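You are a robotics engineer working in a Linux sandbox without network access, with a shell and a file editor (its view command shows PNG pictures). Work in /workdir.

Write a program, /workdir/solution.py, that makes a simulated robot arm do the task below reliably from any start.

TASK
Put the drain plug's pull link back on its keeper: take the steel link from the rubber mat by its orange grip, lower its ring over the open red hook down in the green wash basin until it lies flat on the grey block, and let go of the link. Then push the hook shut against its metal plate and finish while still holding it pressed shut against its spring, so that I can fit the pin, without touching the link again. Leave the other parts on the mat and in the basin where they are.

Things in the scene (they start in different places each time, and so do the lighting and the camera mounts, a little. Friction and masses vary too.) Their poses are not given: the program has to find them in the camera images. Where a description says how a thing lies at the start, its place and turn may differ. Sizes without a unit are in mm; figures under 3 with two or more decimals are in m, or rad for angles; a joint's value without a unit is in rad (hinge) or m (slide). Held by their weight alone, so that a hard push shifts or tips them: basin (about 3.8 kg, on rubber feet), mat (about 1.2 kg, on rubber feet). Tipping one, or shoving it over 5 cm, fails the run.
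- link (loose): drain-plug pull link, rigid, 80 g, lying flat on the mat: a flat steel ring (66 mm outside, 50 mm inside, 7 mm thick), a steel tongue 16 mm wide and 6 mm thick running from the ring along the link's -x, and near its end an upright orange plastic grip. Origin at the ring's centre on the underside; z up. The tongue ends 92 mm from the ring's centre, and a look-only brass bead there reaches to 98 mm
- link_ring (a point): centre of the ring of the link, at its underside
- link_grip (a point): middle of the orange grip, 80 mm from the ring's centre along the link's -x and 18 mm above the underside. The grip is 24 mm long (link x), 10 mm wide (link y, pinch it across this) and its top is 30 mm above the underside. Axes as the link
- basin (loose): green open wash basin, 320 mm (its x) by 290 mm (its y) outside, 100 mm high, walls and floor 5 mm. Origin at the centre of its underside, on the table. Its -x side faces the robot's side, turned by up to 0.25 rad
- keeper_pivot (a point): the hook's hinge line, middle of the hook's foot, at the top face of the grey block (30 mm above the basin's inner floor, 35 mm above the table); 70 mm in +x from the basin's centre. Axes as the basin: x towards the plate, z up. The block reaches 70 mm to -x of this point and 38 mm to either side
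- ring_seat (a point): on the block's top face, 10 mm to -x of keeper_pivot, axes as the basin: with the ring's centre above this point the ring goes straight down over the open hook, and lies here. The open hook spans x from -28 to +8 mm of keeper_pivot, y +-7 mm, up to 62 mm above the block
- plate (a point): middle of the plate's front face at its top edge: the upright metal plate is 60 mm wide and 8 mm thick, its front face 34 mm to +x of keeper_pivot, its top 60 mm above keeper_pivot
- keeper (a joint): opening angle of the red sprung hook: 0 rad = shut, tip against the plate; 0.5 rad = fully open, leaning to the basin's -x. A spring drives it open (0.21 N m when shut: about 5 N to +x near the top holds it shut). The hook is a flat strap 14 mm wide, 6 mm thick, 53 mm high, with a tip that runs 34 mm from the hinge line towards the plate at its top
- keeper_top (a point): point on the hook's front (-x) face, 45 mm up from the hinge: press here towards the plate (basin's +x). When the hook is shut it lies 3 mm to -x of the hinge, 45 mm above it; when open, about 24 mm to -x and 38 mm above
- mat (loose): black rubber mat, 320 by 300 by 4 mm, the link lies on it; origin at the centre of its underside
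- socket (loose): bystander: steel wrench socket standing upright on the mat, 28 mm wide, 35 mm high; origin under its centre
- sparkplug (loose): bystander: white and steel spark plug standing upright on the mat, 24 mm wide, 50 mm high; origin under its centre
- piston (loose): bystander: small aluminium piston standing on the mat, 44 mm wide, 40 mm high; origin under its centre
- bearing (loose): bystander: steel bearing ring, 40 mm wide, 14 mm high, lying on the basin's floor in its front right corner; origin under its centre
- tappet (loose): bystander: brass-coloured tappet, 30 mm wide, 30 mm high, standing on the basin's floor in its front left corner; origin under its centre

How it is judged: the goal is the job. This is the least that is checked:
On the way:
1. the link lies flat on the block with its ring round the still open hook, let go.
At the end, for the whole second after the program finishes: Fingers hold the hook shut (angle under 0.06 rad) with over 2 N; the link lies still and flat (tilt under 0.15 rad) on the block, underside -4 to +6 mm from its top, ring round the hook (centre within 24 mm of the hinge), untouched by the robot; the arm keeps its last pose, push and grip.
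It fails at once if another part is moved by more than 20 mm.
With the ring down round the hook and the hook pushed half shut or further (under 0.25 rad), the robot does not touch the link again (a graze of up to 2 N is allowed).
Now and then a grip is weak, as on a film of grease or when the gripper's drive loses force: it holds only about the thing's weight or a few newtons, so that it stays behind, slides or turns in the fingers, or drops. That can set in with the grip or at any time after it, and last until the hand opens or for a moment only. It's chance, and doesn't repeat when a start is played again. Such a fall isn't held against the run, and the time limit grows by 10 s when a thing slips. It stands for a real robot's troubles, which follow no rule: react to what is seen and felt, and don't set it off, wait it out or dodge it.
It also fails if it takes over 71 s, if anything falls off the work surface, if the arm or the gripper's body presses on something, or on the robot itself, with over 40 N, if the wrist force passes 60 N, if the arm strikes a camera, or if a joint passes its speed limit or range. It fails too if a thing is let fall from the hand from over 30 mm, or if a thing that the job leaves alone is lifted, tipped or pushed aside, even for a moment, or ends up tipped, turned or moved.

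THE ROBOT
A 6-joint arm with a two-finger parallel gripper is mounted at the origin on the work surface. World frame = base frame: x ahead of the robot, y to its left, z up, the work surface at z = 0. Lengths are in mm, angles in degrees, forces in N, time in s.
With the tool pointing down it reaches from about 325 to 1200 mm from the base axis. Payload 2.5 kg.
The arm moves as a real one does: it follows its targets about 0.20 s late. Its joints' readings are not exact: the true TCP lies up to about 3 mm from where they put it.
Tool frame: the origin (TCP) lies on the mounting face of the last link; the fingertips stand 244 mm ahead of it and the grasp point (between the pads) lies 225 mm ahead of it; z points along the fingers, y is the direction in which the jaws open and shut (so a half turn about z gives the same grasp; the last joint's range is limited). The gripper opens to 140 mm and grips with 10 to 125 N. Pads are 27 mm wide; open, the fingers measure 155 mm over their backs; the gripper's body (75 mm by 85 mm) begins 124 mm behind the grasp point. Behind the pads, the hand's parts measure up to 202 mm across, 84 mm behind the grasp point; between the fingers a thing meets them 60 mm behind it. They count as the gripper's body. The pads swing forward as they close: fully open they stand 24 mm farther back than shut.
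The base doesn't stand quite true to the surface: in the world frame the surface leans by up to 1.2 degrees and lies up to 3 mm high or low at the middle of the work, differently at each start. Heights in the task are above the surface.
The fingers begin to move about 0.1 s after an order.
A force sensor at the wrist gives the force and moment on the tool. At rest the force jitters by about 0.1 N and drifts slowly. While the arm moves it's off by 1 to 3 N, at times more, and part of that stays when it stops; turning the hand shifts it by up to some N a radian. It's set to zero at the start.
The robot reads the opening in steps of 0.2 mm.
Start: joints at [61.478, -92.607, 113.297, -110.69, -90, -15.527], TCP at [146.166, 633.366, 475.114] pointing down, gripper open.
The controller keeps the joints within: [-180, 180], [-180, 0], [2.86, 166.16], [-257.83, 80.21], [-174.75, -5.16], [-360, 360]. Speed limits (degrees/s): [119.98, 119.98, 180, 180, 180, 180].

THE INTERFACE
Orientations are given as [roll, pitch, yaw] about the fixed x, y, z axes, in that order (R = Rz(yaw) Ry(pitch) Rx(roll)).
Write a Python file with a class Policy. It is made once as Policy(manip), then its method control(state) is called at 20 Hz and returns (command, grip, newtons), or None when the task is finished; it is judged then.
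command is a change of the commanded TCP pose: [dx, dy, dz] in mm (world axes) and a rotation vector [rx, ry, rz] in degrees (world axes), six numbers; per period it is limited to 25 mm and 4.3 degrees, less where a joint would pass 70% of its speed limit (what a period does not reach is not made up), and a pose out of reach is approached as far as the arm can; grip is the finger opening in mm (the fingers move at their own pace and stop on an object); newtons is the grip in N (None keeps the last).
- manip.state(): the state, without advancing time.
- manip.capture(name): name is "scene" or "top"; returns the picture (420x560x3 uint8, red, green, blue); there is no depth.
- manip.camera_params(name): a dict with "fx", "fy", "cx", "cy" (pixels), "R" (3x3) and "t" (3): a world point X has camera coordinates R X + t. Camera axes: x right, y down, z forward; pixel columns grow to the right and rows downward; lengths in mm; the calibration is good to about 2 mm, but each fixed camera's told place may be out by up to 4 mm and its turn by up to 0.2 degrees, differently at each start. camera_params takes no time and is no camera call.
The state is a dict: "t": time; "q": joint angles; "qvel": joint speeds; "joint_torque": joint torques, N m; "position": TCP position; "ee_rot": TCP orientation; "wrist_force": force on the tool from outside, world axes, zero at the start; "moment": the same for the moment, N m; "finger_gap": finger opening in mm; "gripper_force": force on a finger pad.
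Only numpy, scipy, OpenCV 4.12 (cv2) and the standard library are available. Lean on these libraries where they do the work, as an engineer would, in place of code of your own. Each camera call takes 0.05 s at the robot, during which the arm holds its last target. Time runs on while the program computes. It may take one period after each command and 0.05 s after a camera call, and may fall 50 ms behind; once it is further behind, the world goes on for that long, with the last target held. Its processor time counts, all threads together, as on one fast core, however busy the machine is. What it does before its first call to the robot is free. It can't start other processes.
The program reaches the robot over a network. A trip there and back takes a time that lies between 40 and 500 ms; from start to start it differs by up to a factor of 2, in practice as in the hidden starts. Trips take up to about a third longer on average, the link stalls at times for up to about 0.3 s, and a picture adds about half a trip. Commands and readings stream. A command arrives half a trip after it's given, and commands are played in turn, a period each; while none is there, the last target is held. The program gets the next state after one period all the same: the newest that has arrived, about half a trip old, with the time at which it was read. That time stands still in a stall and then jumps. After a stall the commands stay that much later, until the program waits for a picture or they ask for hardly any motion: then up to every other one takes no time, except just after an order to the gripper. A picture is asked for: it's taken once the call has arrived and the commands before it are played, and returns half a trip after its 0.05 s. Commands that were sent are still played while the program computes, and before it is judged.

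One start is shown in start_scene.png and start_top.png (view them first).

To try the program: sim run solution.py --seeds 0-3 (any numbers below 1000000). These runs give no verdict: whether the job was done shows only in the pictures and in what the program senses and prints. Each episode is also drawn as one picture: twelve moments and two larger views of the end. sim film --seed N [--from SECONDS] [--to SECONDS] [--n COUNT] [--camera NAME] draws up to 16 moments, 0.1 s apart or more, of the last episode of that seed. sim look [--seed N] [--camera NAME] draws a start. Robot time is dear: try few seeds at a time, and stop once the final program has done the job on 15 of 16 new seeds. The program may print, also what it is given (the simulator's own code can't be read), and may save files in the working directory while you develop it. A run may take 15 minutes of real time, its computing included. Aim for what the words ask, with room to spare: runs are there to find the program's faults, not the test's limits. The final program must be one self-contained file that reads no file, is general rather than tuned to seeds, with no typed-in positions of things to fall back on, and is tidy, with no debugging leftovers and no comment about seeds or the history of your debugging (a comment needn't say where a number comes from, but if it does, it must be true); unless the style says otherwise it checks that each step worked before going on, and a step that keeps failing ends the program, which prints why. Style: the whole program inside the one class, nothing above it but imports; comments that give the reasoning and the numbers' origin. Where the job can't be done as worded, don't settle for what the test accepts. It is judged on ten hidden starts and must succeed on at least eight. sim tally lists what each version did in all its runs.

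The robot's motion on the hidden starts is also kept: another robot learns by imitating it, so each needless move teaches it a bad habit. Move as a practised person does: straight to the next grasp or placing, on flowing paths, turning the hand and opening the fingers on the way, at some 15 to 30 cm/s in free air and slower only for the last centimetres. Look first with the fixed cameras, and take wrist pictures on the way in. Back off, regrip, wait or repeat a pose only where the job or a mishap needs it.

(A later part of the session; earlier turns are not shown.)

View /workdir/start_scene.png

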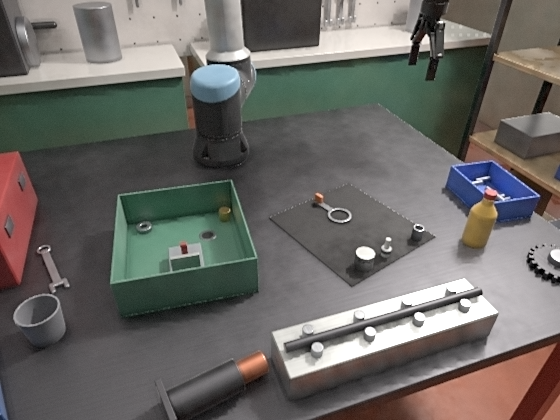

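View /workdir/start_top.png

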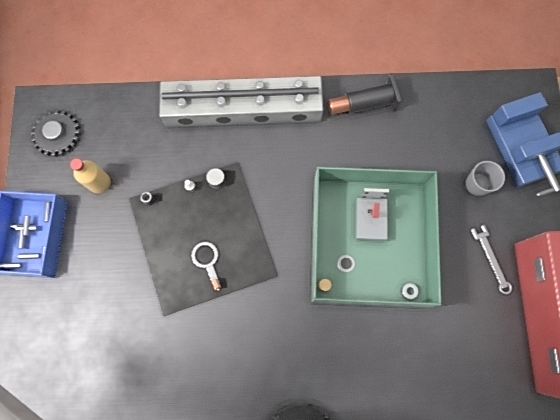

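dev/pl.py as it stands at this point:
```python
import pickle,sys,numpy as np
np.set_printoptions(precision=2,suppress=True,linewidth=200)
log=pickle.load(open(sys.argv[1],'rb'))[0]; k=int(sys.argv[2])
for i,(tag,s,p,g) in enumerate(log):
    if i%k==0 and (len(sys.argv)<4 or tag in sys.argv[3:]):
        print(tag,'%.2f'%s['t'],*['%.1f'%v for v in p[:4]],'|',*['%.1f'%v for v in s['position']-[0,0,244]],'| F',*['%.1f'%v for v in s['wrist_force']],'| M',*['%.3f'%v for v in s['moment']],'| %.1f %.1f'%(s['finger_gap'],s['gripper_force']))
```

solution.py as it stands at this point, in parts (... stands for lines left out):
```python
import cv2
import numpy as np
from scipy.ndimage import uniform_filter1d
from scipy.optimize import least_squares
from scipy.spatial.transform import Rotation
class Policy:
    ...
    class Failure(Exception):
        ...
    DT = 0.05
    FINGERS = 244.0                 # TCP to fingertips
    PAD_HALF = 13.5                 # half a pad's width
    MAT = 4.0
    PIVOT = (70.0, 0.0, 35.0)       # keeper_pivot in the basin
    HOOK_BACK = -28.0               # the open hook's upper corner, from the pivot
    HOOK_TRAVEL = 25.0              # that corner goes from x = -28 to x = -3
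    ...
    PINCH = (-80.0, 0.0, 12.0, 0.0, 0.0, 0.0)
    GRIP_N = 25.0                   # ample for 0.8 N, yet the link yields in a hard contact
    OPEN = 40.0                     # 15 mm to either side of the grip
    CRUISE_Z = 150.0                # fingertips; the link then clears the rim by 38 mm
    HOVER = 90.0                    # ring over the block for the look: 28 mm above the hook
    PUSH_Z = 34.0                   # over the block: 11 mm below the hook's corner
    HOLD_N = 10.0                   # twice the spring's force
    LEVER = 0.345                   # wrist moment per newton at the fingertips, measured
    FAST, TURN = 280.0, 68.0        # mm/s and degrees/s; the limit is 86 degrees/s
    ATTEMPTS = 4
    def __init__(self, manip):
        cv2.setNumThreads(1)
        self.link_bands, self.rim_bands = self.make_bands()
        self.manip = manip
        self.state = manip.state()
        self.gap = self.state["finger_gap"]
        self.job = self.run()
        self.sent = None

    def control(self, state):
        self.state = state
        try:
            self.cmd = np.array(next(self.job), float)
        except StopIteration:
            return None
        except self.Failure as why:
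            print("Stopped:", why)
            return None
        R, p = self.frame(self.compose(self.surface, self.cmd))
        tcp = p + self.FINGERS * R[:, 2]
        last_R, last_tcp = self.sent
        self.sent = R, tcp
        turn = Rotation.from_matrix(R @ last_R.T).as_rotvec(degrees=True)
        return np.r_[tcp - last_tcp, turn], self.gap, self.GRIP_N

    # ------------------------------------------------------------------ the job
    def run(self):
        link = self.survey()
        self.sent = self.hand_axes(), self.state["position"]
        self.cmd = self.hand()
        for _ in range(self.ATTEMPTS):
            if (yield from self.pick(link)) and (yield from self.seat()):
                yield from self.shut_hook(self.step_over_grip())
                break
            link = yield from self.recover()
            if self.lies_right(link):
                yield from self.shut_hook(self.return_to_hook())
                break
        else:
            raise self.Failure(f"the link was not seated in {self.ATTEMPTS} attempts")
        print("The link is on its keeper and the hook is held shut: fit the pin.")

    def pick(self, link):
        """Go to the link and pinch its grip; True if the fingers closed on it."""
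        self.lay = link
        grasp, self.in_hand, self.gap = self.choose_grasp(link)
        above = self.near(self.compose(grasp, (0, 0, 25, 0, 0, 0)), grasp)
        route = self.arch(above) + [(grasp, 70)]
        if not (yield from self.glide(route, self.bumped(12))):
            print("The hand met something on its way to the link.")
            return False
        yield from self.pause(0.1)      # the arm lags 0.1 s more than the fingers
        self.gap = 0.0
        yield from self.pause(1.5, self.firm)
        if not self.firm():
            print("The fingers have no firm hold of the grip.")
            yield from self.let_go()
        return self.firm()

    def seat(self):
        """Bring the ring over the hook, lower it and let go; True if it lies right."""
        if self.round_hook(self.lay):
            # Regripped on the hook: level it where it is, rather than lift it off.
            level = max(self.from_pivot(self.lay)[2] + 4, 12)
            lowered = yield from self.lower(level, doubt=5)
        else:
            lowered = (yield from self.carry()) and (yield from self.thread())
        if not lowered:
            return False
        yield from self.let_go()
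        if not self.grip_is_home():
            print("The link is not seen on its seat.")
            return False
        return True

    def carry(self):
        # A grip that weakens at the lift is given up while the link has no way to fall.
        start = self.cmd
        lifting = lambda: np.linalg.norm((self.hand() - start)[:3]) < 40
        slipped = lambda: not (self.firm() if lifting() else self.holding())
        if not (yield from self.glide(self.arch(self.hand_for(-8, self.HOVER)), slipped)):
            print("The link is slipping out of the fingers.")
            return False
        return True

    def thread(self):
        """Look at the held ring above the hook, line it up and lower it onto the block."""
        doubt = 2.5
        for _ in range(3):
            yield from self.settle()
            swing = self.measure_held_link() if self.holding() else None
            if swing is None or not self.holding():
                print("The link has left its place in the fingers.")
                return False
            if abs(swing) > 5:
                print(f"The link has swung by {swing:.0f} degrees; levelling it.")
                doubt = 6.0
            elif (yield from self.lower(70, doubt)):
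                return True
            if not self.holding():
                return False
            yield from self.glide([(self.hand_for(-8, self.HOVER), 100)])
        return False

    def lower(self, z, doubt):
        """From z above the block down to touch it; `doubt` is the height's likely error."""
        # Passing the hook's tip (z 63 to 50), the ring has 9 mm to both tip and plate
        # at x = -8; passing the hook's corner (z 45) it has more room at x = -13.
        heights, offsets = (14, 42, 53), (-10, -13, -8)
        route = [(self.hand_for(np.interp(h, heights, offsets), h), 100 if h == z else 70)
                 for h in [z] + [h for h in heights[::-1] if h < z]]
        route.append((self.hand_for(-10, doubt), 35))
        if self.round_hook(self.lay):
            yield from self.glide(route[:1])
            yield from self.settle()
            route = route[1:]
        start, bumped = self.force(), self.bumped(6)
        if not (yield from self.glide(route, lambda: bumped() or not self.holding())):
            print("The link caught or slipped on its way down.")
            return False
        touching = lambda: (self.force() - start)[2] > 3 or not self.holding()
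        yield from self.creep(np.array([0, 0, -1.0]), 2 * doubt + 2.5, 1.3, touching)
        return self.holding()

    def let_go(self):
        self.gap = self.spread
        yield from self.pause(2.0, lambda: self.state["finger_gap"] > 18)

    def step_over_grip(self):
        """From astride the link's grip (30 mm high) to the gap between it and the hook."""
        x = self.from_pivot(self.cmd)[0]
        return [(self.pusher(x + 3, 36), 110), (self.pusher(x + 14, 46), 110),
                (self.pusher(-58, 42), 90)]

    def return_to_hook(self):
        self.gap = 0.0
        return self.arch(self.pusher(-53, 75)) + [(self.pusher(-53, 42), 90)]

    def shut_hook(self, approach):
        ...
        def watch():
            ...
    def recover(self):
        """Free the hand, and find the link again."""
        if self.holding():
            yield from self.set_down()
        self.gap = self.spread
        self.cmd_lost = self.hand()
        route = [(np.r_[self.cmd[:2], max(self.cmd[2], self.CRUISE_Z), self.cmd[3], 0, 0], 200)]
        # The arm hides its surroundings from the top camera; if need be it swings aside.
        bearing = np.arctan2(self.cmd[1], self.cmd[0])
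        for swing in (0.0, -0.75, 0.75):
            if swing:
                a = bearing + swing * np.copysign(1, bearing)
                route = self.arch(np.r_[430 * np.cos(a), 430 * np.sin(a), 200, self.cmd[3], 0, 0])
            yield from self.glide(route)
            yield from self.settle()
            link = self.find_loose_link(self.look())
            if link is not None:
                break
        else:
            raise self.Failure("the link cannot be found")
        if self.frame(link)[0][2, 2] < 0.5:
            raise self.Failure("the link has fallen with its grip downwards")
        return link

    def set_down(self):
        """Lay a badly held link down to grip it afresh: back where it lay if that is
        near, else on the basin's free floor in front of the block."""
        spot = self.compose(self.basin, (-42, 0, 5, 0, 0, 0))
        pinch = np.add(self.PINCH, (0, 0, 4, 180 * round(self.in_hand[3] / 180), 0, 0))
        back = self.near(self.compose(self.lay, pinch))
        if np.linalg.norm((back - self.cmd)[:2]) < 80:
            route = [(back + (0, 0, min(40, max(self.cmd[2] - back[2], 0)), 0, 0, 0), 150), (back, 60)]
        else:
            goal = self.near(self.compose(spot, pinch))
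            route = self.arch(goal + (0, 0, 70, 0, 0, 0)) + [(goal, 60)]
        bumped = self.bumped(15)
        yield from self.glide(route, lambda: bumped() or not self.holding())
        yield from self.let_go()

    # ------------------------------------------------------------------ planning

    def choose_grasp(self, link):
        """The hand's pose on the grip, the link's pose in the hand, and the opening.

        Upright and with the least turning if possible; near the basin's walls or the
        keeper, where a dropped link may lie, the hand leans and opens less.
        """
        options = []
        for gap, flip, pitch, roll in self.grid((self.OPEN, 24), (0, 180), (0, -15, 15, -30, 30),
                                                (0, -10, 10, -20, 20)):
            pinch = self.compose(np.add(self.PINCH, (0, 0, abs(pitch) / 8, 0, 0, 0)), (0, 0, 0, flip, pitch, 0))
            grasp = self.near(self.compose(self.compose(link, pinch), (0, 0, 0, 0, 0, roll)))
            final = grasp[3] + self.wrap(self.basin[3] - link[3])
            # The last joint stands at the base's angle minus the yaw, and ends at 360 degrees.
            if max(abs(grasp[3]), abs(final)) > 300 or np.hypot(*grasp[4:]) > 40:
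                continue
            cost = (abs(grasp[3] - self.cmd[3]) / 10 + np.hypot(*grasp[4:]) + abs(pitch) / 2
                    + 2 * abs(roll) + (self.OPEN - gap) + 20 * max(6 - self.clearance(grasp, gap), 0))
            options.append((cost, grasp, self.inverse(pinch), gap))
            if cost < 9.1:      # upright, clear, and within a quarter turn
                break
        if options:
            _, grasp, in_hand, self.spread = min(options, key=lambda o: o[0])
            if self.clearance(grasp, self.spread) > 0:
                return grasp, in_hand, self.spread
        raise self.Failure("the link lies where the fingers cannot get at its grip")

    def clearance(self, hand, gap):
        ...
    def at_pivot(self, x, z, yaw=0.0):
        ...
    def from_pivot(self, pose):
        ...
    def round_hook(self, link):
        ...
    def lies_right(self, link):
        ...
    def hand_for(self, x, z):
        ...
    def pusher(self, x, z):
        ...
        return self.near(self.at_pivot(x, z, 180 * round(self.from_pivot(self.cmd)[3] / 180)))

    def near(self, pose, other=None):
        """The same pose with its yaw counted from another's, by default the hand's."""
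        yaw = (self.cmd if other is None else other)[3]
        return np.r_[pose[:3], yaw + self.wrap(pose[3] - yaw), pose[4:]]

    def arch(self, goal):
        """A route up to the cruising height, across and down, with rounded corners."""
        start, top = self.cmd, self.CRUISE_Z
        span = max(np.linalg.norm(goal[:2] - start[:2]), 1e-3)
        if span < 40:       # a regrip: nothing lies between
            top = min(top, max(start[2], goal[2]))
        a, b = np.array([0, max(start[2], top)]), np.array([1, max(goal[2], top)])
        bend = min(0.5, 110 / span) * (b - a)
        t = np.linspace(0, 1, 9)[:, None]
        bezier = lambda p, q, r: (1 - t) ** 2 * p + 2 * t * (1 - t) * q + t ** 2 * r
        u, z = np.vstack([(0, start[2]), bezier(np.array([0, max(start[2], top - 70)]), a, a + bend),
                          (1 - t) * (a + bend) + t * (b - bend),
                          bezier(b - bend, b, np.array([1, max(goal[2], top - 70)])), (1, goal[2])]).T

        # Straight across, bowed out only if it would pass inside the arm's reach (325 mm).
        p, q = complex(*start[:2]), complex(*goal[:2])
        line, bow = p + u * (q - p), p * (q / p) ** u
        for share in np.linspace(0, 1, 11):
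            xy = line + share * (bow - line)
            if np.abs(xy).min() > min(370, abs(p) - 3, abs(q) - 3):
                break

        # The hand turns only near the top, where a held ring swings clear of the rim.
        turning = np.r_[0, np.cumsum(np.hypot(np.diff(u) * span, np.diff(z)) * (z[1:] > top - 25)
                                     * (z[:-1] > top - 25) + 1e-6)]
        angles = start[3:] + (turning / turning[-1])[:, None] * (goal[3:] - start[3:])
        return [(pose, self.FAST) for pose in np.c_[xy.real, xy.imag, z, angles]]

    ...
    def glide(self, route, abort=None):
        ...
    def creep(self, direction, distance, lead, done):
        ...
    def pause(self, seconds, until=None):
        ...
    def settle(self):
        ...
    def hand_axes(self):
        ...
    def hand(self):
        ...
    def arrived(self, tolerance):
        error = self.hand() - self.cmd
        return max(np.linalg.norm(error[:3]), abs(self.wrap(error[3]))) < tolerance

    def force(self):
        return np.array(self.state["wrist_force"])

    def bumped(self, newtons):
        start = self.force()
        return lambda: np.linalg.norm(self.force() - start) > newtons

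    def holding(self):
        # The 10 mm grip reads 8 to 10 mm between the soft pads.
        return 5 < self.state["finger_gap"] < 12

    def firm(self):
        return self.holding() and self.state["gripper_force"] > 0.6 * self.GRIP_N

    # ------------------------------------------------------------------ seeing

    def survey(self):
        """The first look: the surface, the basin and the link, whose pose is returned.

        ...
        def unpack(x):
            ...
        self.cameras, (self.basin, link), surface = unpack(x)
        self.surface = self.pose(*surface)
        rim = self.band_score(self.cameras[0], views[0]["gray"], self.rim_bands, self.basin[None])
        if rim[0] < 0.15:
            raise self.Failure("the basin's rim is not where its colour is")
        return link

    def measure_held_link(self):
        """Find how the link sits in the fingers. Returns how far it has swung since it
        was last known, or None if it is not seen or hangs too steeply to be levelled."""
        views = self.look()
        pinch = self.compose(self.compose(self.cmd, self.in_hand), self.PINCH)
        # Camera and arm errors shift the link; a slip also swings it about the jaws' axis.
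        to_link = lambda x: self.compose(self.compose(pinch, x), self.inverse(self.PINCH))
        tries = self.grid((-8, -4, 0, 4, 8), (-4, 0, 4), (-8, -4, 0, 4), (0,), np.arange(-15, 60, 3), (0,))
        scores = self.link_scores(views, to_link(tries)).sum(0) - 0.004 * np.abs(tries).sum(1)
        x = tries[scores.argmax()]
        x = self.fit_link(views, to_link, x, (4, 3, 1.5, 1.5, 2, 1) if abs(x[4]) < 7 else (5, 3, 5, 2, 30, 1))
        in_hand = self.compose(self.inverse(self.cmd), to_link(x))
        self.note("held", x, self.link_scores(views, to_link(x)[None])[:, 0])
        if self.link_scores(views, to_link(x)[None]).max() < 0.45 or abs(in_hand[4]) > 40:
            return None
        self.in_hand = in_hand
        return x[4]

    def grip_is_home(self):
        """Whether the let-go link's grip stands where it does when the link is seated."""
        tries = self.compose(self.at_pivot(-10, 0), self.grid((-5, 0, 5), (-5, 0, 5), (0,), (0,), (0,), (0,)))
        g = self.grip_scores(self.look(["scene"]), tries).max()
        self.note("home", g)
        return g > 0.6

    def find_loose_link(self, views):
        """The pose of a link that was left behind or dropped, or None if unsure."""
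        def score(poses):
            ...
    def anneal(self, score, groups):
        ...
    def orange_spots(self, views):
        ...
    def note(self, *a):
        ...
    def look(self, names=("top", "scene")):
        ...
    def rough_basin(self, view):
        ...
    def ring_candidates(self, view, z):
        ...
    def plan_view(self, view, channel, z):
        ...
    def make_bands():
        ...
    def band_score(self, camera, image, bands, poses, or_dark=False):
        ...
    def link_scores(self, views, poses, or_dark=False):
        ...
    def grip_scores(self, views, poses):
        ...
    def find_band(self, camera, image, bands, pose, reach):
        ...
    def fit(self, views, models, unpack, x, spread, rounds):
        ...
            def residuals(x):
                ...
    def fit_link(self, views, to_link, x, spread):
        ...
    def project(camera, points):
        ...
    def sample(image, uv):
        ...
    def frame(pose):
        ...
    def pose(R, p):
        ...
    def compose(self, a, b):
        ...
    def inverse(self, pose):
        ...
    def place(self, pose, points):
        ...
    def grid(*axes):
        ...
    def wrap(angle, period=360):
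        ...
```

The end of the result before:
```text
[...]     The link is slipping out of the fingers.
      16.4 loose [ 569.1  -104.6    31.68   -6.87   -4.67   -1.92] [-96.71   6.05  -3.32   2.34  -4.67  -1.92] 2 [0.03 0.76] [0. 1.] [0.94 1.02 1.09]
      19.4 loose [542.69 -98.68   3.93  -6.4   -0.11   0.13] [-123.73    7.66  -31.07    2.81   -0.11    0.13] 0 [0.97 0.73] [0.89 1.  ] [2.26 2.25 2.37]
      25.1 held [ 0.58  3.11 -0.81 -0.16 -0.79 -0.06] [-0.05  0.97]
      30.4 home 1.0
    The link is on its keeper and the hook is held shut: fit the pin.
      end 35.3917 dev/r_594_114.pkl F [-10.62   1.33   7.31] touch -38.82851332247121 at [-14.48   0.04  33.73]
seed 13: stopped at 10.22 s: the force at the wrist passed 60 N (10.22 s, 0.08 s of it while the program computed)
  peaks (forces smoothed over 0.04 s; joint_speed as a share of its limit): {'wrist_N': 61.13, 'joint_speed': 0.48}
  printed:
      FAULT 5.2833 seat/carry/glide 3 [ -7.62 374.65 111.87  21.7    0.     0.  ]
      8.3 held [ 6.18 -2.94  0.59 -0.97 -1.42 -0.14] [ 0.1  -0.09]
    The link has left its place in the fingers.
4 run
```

```bash
cd /workdir; sim film --seed 13 --from 5.2 --to 10.2 --n 16; sim film --seed 12 --from 5.5 --to 17 --n 16; python3 dev/pl.py dev/r_594_114.pkl 3 | awk '$2>5.5 && $2<17'|cut -c1-170
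```

```text
picture: /workdir/pics/part_0_13.png
picture: /workdir/pics/part_1_12.png
seat/carry/glide 5.62 531.6 -3.2 149.9 165.6 | 468.4 141.4 146.3 | F -0.4 0.7 -2.4 | M 0.043 0.097 -0.006 | 8.7 26.8
seat/carry/glide 5.72 547.7 -42.0 149.2 167.4 | 478.2 117.8 146.9 | F -0.2 -0.3 -1.6 | M 0.033 0.091 -0.011 | 8.7 26.8
seat/carry/glide 5.93 563.3 -79.6 145.6 169.2 | 501.4 61.9 148.2 | F 0.5 0.4 -0.7 | M 0.029 0.103 0.005 | 8.7 26.8
seat/carry/glide 6.08 573.4 -104.0 140.5 170.4 | 516.5 25.3 148.9 | F -0.6 -0.4 -0.4 | M 0.031 0.097 -0.006 | 8.7 26.8
seat/carry/glide 6.22 576.7 -112.0 137.0 170.8 | 532.6 -13.4 149.2 | F -1.1 0.6 -0.4 | M 0.035 0.090 -0.003 | 8.7 26.8
seat/thread/settle/pause 6.38 576.7 -112.0 137.0 170.8 | 548.2 -51.4 147.9 | F 1.0 -1.1 -1.3 | M -0.095 -0.106 0.018 | 10.0 1.6
seat/thread/settle/pause 6.48 576.7 -112.0 137.0 170.8 | 557.7 -74.7 145.5 | F -2.1 0.7 8.3 | M 0.537 1.010 0.035 | 10.0 9.3
seat/thread/settle/pause 6.66 576.7 -112.0 137.0 170.8 | 567.5 -98.3 143.0 | F -11.2 -0.5 39.5 | M 0.788 3.662 0.148 | 10.2 47.1
seat/thread/settle/pause 6.80 576.7 -112.0 137.0 170.8 | 570.3 -105.2 142.2 | F -12.6 0.1 48.0 | M 0.769 4.247 0.203 | 10.4 61.3
seat/thread/settle/pause 6.97 576.7 -112.0 137.0 170.8 | 571.2 -107.5 141.9 | F -12.3 0.3 48.8 | M 0.908 4.250 0.215 | 10.4 66.0
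seat/thread/settle/pause 7.12 576.7 -112.0 137.0 170.8 | 571.2 -107.7 141.1 | F -8.1 2.0 38.6 | M 1.586 2.515 0.222 | 10.4 65.9
seat/thread/settle/pause 7.26 576.7 -112.0 137.0 170.8 | 571.3 -107.8 141.1 | F -8.3 1.9 38.6 | M 1.590 2.545 0.220 | 10.4 66.2
seat/thread/settle/pause 7.42 576.7 -112.0 137.0 170.8 | 571.3 -107.9 141.1 | F -8.3 1.9 38.8 | M 1.604 2.565 0.220 | 10.4 66.2
seat/thread/settle/pause 7.58 576.7 -112.0 137.0 170.8 | 571.3 -107.9 141.1 | F -8.3 1.9 38.7 | M 1.602 2.560 0.222 | 10.4 66.2
seat/thread/settle/pause 7.72 576.7 -112.0 137.0 170.8 | 571.3 -107.9 141.1 | F -8.3 1.9 38.8 | M 1.607 2.553 0.223 | 10.4 66.3
recover/set_down/glide 8.62 566.8 -110.3 141.7 170.8 | 571.3 -107.9 141.1 | F -8.3 1.9 38.8 | M 1.589 2.565 0.223 | 10.4 66.2
recover/set_down/glide 8.79 539.2 -105.9 146.3 170.8 | 571.3 -107.9 141.1 | F -7.9 2.0 38.0 | M 1.614 2.449 0.213 | 10.4 66.1
recover/set_down/glide 8.93 508.0 -100.8 141.7 170.8 | 569.6 -107.4 141.4 | F -0.8 4.5 18.6 | M 2.639 -0.059 0.212 | 10.4 60.9
recover/set_down/let_go/pause 9.07 508.0 -100.8 141.7 170.8 | 559.9 -105.7 143.0 | F 3.1 2.8 0.1 | M 1.119 -0.605 0.096 | 9.3 23.5
recover/set_down/let_go/pause 9.23 508.0 -100.8 141.7 170.8 | 534.7 -101.9 145.2 | F 0.1 -0.6 -0.3 | M 0.030 0.064 0.003 | 8.4 26.4
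recover/glide 9.39 508.0 -100.8 142.9 170.8 | 511.8 -98.0 143.2 | F -1.1 0.0 -0.0 | M 0.055 0.206 0.009 | 22.4 0.0
recover/glide 9.54 508.0 -100.8 146.4 170.8 | 504.4 -96.7 142.2 | F -0.1 -0.4 0.1 | M 0.046 0.110 0.010 | 40.0 0.0
recover/glide 9.68 508.0 -100.8 150.0 170.8 | 502.4 -96.4 141.9 | F 0.1 -0.2 0.1 | M 0.016 0.057 0.007 | 40.0 0.0
recover/settle/pause 9.84 508.0 -100.8 150.0 170.8 | 501.7 -96.2 143.3 | F 0.0 0.1 -0.0 | M 0.027 0.047 0.005 | 40.0 0.0
recover/settle/pause 9.97 508.0 -100.8 150.0 170.8 | 501.5 -96.2 145.8 | F -0.1 0.0 0.0 | M 0.021 0.039 -0.005 | 40.0 0.0
pick/glide 11.08 505.8 -100.4 150.0 170.9 | 501.4 -96.1 150.1 | F 0.1 -0.1 -0.2 | M 0.029 0.040 0.001 | 40.0 0.0
pick/glide 11.29 497.3 -98.8 149.8 171.3 | 501.4 -96.1 150.1 | F 0.2 -0.0 -0.3 | M 0.034 0.040 0.007 | 40.0 0.0
pick/glide 11.44 484.7 -96.5 145.8 172.0 | 502.3 -96.2 150.0 | F -0.2 -0.3 0.0 | M 0.025 0.059 0.006 | 40.0 0.0
pick/glide 11.58 475.2 -94.8 130.9 172.6 | 507.8 -97.1 149.7 | F -0.7 0.3 0.9 | M 0.005 0.016 0.001 | 40.0 0.0
pick/glide 11.72 470.4 -93.9 100.3 172.9 | 522.2 -99.3 146.8 | F -1.1 0.6 1.4 | M -0.026 -0.193 -0.002 | 40.0 0.0
pick/glide 11.89 468.1 -93.5 63.2 172.9 | 548.7 -102.7 132.9 | F 0.6 0.1 0.4 | M -0.082 -0.627 0.008 | 40.0 0.0
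pick/glide 12.04 465.3 -93.1 38.6 172.9 | 569.5 -104.8 106.6 | F 0.4 -0.6 0.3 | M -0.098 -0.938 0.011 | 40.0 0.0
pick/glide 12.20 460.6 -92.5 27.3 172.9 | 580.5 -105.8 68.9 | F 0.2 0.1 -0.2 | M -0.113 -1.140 0.007 | 40.0 0.0
pick/glide 12.34 457.4 -92.1 21.5 172.9 | 582.4 -105.9 37.3 | F 0.4 -0.1 -1.3 | M -0.142 -1.208 -0.003 | 40.0 0.0
pick/glide 12.43 456.3 -92.0 19.7 172.9 | 581.6 -105.9 21.5 | F -0.3 0.1 -1.3 | M -0.137 -1.205 0.003 | 40.0 0.0
pick/pause 12.65 456.3 -92.0 19.7 172.9 | 576.8 -105.3 -0.5 | F -0.0 0.0 -0.2 | M -0.141 -1.154 0.008 | 40.0 0.0
pick/pause 12.78 456.3 -92.0 19.7 172.9 | 574.2 -104.9 -6.9 | F -0.4 0.3 -0.1 | M -0.136 -1.132 0.004 | 40.0 0.0
pick/pause 12.88 456.3 -92.0 19.7 172.9 | 573.2 -104.8 -9.1 | F -0.1 0.2 0.2 | M -0.131 -1.138 0.007 | 40.0 0.0
seat/carry/glide 13.09 456.3 -92.0 21.7 172.9 | 572.4 -104.7 -10.7 | F -3.4 0.1 11.1 | M 0.015 1.184 -0.153 | 9.5 19.6
seat/carry/glide 13.23 456.3 -92.0 39.7 172.9 | 572.4 -104.8 -10.7 | F -1.4 1.4 10.2 | M 0.326 0.863 -0.131 | 8.7 36.4
seat/carry/glide 13.39 456.9 -92.1 67.6 172.9 | 572.4 -104.8 -10.7 | F -1.0 2.1 11.2 | M 0.583 0.883 -0.334 | 10.0 8.8
recover/set_down/glide 13.55 456.8 -92.0 66.9 172.9 | 572.2 -104.7 -8.3 | F -0.5 -0.5 -1.0 | M -0.268 -1.215 0.032 | 10.0 1.4
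recover/set_down/glide 13.69 456.7 -92.0 65.0 172.9 | 572.0 -104.5 4.2 | F -0.8 -0.6 -1.9 | M -0.154 -1.385 0.005 | 8.2 31.8
recover/set_down/glide 13.84 456.5 -92.0 62.3 172.9 | 571.7 -104.5 24.9 | F 0.3 -0.6 0.6 | M -0.130 -1.228 0.006 | 8.2 31.7
recover/set_down/glide 13.97 456.4 -92.0 57.7 172.9 | 565.1 -103.6 36.2 | F 1.4 -0.1 -1.0 | M -0.134 -1.249 0.010 | 8.2 31.7
recover/set_down/glide 14.12 456.3 -92.0 50.4 172.8 | 546.1 -101.4 46.0 | F 1.7 0.0 -0.6 | M -0.123 -1.063 0.006 | 8.2 31.7
recover/set_down/glide 14.28 456.3 -92.0 41.4 172.8 | 509.3 -97.4 55.8 | F 7.5 -1.5 2.9 | M -0.384 -2.803 0.006 | 8.2 32.1
recover/set_down/glide 14.44 456.3 -92.0 33.9 172.8 | 476.8 -93.4 57.8 | F 14.3 -2.2 4.7 | M -0.734 -5.066 0.028 | 8.2 32.3
recover/set_down/let_go/pause 14.59 456.3 -92.0 33.9 172.8 | 459.5 -90.9 53.2 | F 16.9 -2.4 6.0 | M -0.913 -5.892 0.042 | 8.2 32.3
recover/set_down/let_go/pause 14.72 456.3 -92.0 33.9 172.8 | 454.2 -90.1 46.9 | F 16.8 -2.2 5.4 | M -0.911 -5.798 0.040 | 8.2 32.2
recover/set_down/let_go/pause 14.88 456.3 -92.0 33.9 172.8 | 452.2 -89.8 38.8 | F -0.5 -1.6 3.3 | M -0.249 0.149 -0.001 | 10.4 0.0
recover/glide 15.03 456.3 -92.0 38.2 172.8 | 451.6 -89.9 35.8 | F 12.9 -7.6 7.9 | M -2.210 -3.729 -0.293 | 39.5 7.2
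recover/glide 15.19 456.3 -92.0 55.3 172.8 | 451.5 -89.8 35.2 | F 1.8 1.5 28.9 | M -0.100 -0.188 -0.325 | 40.0 3.4
recover/glide 15.34 456.3 -92.0 83.9 172.8 | 451.5 -89.8 35.1 | F 3.2 0.6 25.5 | M -0.320 -0.653 -0.281 | 40.0 3.5
recover/glide 15.48 456.3 -92.0 113.9 172.8 | 450.9 -89.4 37.1 | F 15.1 -3.1 -10.2 | M -1.249 -4.536 -0.338 | 40.0 7.8
recover/glide 15.63 456.3 -92.0 137.9 172.8 | 450.8 -89.1 49.0 | F 13.4 -2.3 -8.3 | M -0.859 -4.209 -0.300 | 40.0 6.8
recover/glide 15.78 456.3 -92.0 149.1 172.8 | 450.8 -88.9 70.0 | F 7.1 -1.3 -5.6 | M -0.580 -2.499 -0.183 | 40.0 3.8
recover/settle/pause 15.92 456.3 -92.0 150.0 172.8 | 450.8 -88.6 95.8 | F 2.5 -0.5 -1.2 | M -0.188 -0.882 -0.065 | 40.0 1.3
recover/settle/pause 16.07 456.3 -92.0 150.0 172.8 | 450.5 -88.1 123.0 | F -0.0 0.2 0.7 | M 0.022 0.037 0.001 | 40.0 0.0
recover/settle/pause 16.22 456.3 -92.0 150.0 172.8 | 450.2 -87.7 139.2 | F 0.2 -0.1 1.5 | M 0.025 0.054 0.011 | 40.0 0.0
recover/glide 16.38 455.8 -90.1 150.3 172.8 | 449.9 -87.4 146.7 | F 0.2 -0.1 0.6 | M 0.026 0.044 0.006 | 40.0 0.0
```

View /workdir/pics/part_0_13.png

View /workdir/pics/part_1_12.png

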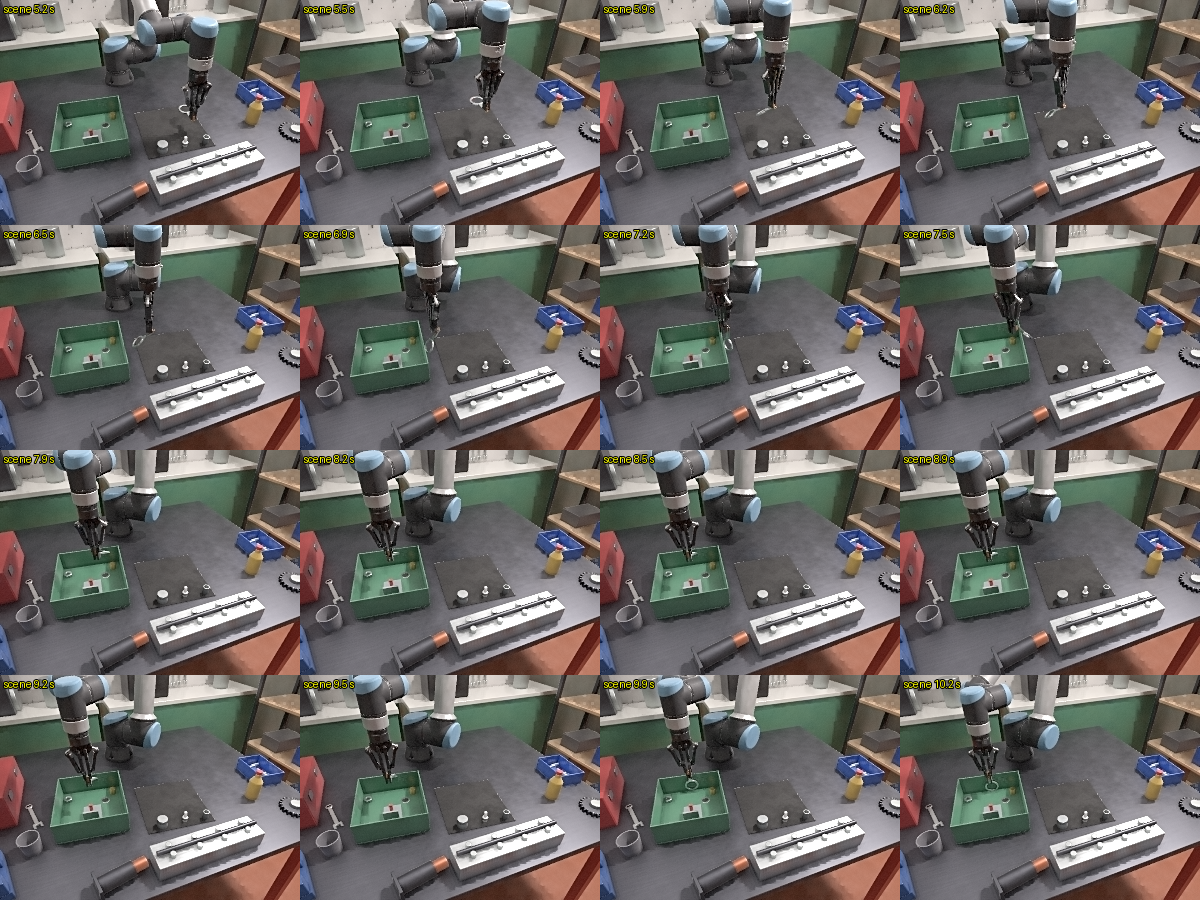

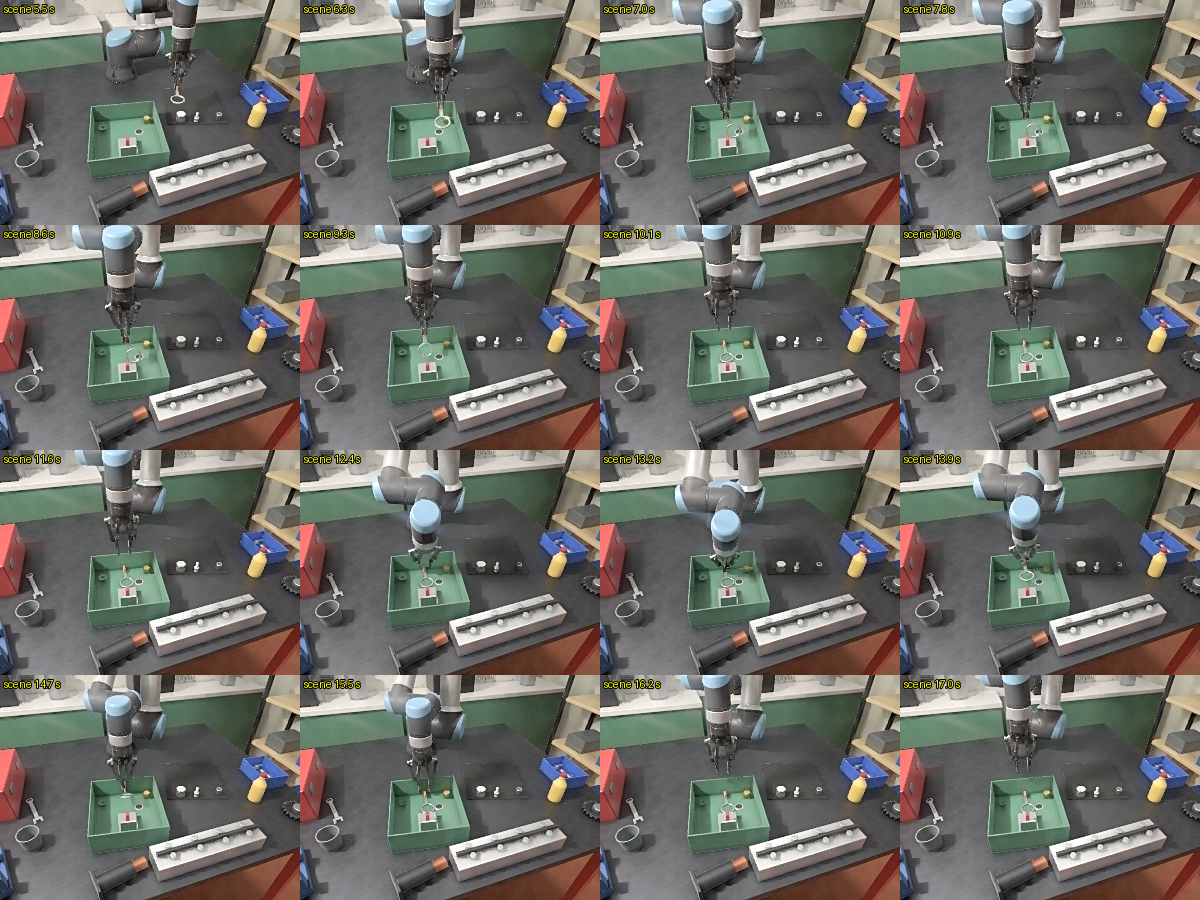

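```bash
cd /workdir; python3 - <<'E'
s=open('solution.py').read()
def between(a,b,new):
    global s
    i=s.index(a); j=s.index(b,i); s=s[:i]+new+s[j:]
def rep(a,b):
    global s
    assert a in s,a
    s=s.replace(a,b)
between('    GRIP_N =','    PUSH_Z','''    GRIP_N = 20.0                   # ample for 0.8 N, yet the link yields in a hard contact
    OPEN = 40.0                     # 15 mm to either side of the grip
    CRUISE_Z = 150.0                # the empty fingers: 50 mm above the basin's rim
    # A slipping link swings until its tongue meets the fingertips, and its ring then
    # hangs some 90 mm below them: it must still clear the rim (100) and the hook (97).
    CARRY_Z = 205.0
    HOVER = 152.0                   # the same for the level ring, from the block
''')
rep('''        self.gap = self.state["finger_gap"]
''','''        self.gap, self.newtons = self.state["finger_gap"], self.GRIP_N
''')
rep("self.gap, self.GRIP_N\n\n","self.gap, self.newtons\n\n")
rep("        link = self.survey()\n","        link = self.home = self.survey()\n")
rep("        self.lay = link\n","        self.lay, self.swing, self.newtons = link, 0.0, self.GRIP_N\n")
rep("self.arch(above) +","self.arch(above, self.CRUISE_Z) +")
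rep("self.arch(self.pusher(-53, 75))","self.arch(self.pusher(-53, 75), self.CRUISE_Z)")
rep("200, self.cmd[3], 0, 0])","200, self.cmd[3], 0, 0], 200)")
rep('''    def arch(self, goal):
        """A route up to the cruising height, across and down, with rounded corners."""
        start, top = self.cmd, self.CRUISE_Z
''','''    def arch(self, goal, top):
        """A route up to the height `top`, across and down, with rounded corners."""
        start = self.cmd
''')
between('    def seat(self):','    def let_go','''    def seat(self):
        """Bring the ring over the hook, lower it and let go; True if it lies right."""
        if self.round_hook(self.lay):
            # Regripped on the hook: level it where it is, rather than lift it off.
            z = max(self.from_pivot(self.lay)[2] + 4, 14)
            yield from self.glide(self.descent(z, 5)[:1], self.bumped(10))
            yield from self.settle()
            yield from self.lower(z, 5)
        elif not ((yield from self.carry()) and (yield from self.thread())):
            return False
        yield from self.let_go()
        if not self.grip_is_home():
            print("The link is not seen on its seat.")
            return False
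        return True

    def carry(self):
        # A grip that weakens at the lift is given up while the link has no way to fall.
        start, bumped = self.cmd, self.bumped(15)
        lifting = lambda: np.linalg.norm((self.hand() - start)[:3]) < 10
        mishap = lambda: bumped() or not (self.firm() if lifting() else self.holding())
        if not (yield from self.glide(self.arch(self.hand_for(-8, self.HOVER), self.CARRY_Z), mishap)):
            print("The link slipped or caught on its way.")
            return False
        return True

    def thread(self):
        """Look at the held ring above the hook, line it up and lower it onto the block."""
        doubt = 2.5
        for _ in range(3):
            yield from self.settle()
            if not (self.holding() and self.measure_held_link() and self.holding()):
                print("The link has left its place in the fingers.")
                return False
            if abs(self.swing) > 5:
                print(f"The link has swung by {self.swing:.0f} degrees; levelling it.")
                doubt = 6.0
            elif (yield from self.lower(80, doubt)):
                return True
            if not self.holding():
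                return False
            if not (yield from self.glide([(self.hand_for(-8, self.HOVER), 80)], self.bumped(10))):
                # Snagged under the hook's tip, so the ring is on the hook: leave it there.
                yield from self.glide([(self.hand_for(-10, 25), 50)], self.bumped(10))
                return True
        return False

    def descent(self, z, doubt):
        """The ring's route from z above the block to `doubt` above it."""
        # Passing the hook's tip (z 63 to 50), the ring has 9 mm to both tip and plate
        # at x = -8; passing the hook's corner (z 45) it has more room at x = -13.
        heights, offsets = (14, 42, 53), (-10, -13, -8)
        route = [(self.hand_for(np.interp(h, heights, offsets), h), 150 if h == z else 60)
                 for h in [z] + [h for h in heights[::-1] if h < z]]
        return route + [(self.hand_for(-10, doubt), 35)]

    def lower(self, z, doubt):
        """Down until the link touches the block; `doubt` is the height's likely error."""
        start, bumped, was_firm = self.force(), self.bumped(6), self.firm()
        # Once the ring is round the hook, a weak grip only lets it sink onto the block.
        above_hook = lambda: self.from_pivot(self.compose(self.cmd, self.in_hand))[2] > 58
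        mishap = lambda: bumped() or not self.holding() or (was_firm and above_hook() and not self.firm())
        if not (yield from self.glide(self.descent(z, doubt), mishap)):
            print("The link caught or slipped on its way down.")
            # Within 20 mm of the block the ring is on the hook, and best left there.
            return self.holding() and self.from_pivot(self.compose(self.hand(), self.in_hand))[2] < 20
        touching = lambda: (self.force() - start)[2] > 3 or not self.holding()
        yield from self.creep(np.array([0, 0, -1.0]), 2 * doubt + 2.5, 1.5, touching)
        return self.holding()

''')
between('    def set_down','    # ------------------------------------------------------------------ planning','''    def set_down(self):
        """Lay a badly held link down to grip it afresh: where it was just lifted, or
        else on its first place on the mat, which is known to be free."""
        just_lifted = np.linalg.norm((self.hand() - self.compose(self.lay, self.PINCH))[:2]) < 25
        spot = self.lay if just_lifted else self.home
        flat = self.near(self.compose(spot, self.inverse(self.in_hand))) + (0, 0, 2, 0, 0, 0)
        # A hanging ring touches first, with its front edge. The hand then follows an arc
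        # about that edge, drawing back a little so that the edge cannot dig in.
        lever = 33 - self.PINCH[0]
        rise = np.arcsin(np.clip((self.cmd[2] - flat[2]) / lever, 0, 1))
        angles = np.linspace(min(np.radians(max(self.swing, 0) + 20), rise), 0, 8)
        ahead = self.frame(spot)[0][:, 0]
        arc = [(flat + np.r_[(lever * (1 - np.cos(a)) + 5 * a) * ahead + (0, 0, lever * np.sin(a)), 0, 0, 0], 60)
               for a in angles]
        lost = lambda: not self.holding()
        if not just_lifted:
            if not (yield from self.glide(self.arch(arc[0][0], self.CARRY_Z), lost)):
                return
        self.newtons = 10.0         # so that the link turns back in the fingers easily
        bumped = self.bumped(25)
        yield from self.glide(arc, lambda: lost() or bumped())
        yield from self.settle()
        yield from self.let_go()

''')
rep("(0, -15, 15, -30, 30)","(0, -10, 10, -20, 20)")
rep("(0, 0, abs(pitch) / 8, 0, 0, 0)","(0, 0, abs(pitch) / 4, 0, 0, 0)")
rep('''            if max(abs(grasp[3]), abs(final)) > 300 or np.hypot(*grasp[4:]) > 40:
''','''            # A leaning hand must also keep the wrist, 360 mm up, away from the arm's base.
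            wrist = np.linalg.norm(self.compose(grasp, (0, 0, 360, 0, 0, 0))[:2])
            if max(abs(grasp[3]), abs(final)) > 300 or np.hypot(*grasp[4:]) > 40 or wrist < 270:
''')
between('    def bumped','    def holding','''    def bumped(self, newtons):
        """A monitor: True once the force has grown by `newtons` from its lowest."""
        lowest = self.force()

        def monitor():
            nonlocal lowest
            lowest = min(lowest, self.force(), key=np.linalg.norm)
            return np.linalg.norm(self.force()) - np.linalg.norm(lowest) > newtons
        return monitor

''')
between('    def measure_held_link','    def grip_is_home','''    def measure_held_link(self):
        """Find how the link sits in the fingers, and how far it has swung since that
        was last known. False if it is not seen or hangs too steeply to be levelled."""
        views = self.look()
        pinch = self.compose(self.compose(self.cmd, self.in_hand), self.PINCH)
        # Camera and arm errors shift the link; a slip also swings it about the jaws' axis.
        to_link = lambda x: self.compose(self.compose(pinch, x), self.inverse(self.PINCH))
        tries = self.grid((-12, -8, -4, 0, 4, 8), (-4, 0, 4), (-8, -4, 0, 4), (0,), np.arange(-18, 70, 3), (0,))
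        scores = self.link_scores(views, to_link(tries)).sum(0) - 0.003 * np.abs(tries).sum(1)
        x = tries[scores.argmax()]
        x = self.fit_link(views, to_link, x, (4, 3, 1.5, 1.5, 2, 1) if abs(x[4]) < 7 else (5, 3, 5, 2, 30, 1))
        in_hand = self.compose(self.inverse(self.cmd), to_link(x))
        self.note("held", x, self.link_scores(views, to_link(x)[None])[:, 0])
        seen = self.link_scores(views, to_link(x)[None]).max() > 0.45
        self.swing = x[4] if seen else 45.0
        # Levelling by more than 22 degrees would bring the wrist too near the arm's base.
        if not seen or abs(in_hand[4]) > 22:
            return False
        self.in_hand = in_hand
        return True

''')
open('solution.py','w').write(s)
E
python3 dev/mk.py dev/f1.py; sim run dev/dbg.py --seeds 12-15 | grep -v drawn
```

```text
seed 12: ran (26.92 s, 0.39 s of it while the program computed)
  peaks (forces smoothed over 0.04 s; joint_speed as a share of its limit): {'wrist_N': 19.96, 'joint_speed': 0.45}
  printed:
    The link slipped or caught on its way.
      7.8 loose [476.86 267.96   3.53 -27.78  -0.15  -0.11] [-247.41  359.03  -31.47  -18.57   -0.15   -0.11] 0 [1.   0.93] [0.11 1.  ] [2.26 2.26 2.33]
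      13.6 held [-2.22  2.95 -1.65  0.08  0.52  0.07] [-0.16  1.  ]
      19.4 home 1.0
    The link is on its keeper and the hook is held shut: fit the pin.
      end 25.3833 dev/r_594_114.pkl F [-10.74   1.43   7.06] touch -38.91316590997512 at [-13.26   0.04  33.73]
seed 13: ran (35.28 s, 0.23 s of it while the program computed)
  peaks (forces smoothed over 0.04 s; joint_speed as a share of its limit): {'wrist_N': 16.62, 'joint_speed': 0.48}
  printed:
      FAULT 5.2917 seat/carry/glide 3 [ -0.94 405.78 158.15   8.8    0.     0.  ]
      8.6 held [-0.27  5.43 -1.54  0.78 32.58  0.42] [-0.02  1.  ]
    The link has left its place in the fingers.
      16.8 loose [539.25 206.83   3.86 173.04   0.08   0.15] [-70.94 449.96 -31.14 179.89   0.08   0.15] 0 [0.74 1.  ] [0. 1.] [2.04 2.04 2.07]
      23.4 held [ 2.13  4.49 -1.63  0.85 -0.59 -0.02] [0.41 1.  ]
      28.5 home 1.0
    The link is on its keeper and the hook is held shut: fit the pin.
      end 33.7583 dev/r_486_240.pkl F [-10.87   0.98   9.19] touch -42.89181937030524 at [-17.26  -0.03  33.85]
seed 14: ran (20.07 s, 0.07 s of it while the program computed)
  peaks (forces smoothed over 0.04 s; joint_speed as a share of its limit): {'wrist_N': 15.37, 'joint_speed': 0.29}
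  printed:
      8.1 held [-5.76  3.85 -1.05  0.59  0.86  0.01] [0.77 1.  ]
      FAULT 9.5167 seat/thread/lower/glide 3 [-83.84  -2.85 112.07  -0.43  -0.63  -0.  ]
      11.9 home 1.0
    The link is on its keeper and the hook is held shut: fit the pin.
      end 18.4 dev/r_466_276.pkl F [-12.51  -1.16   8.64] touch -40.65653418764812 at [-14.51  -0.16  34.  ]
seed 15: ran (41.27 s, 0.33 s of it while the program computed)
  peaks (forces smoothed over 0.04 s; joint_speed as a share of its limit): {'wrist_N': 15.46, 'joint_speed': 0.53}
  printed:
      FAULT 9.6333 seat/thread/settle/pause 3 [-88.   0. 164.  -0.   0.   0.]
      10.3 held [-11.19   0.15   1.43   0.63  31.97  -0.61] [0.42 1.  ]
    The link has left its place in the fingers.
      19.1 loose [ 539.61 -206.21    4.16  142.19    0.14   -0.25] [ 127.79 -421.09  -30.84  155.33    0.14   -0.25] 0 [1. 1.] [0. 1.] [2.3 2.3 2.3]
      26.0 held [-6.16  1.06 -1.16 -0.11  3.86 -0.27] [0.78 0.98]
      32.3 home 1.0
    The link is on its keeper and the hook is held shut: fit the pin.
      end 39.5833 dev/r_442_248.pkl F [-9.78  1.39  7.52] touch -39.4128130067087 at [-13.23   0.01  33.7 ]
4 run
```

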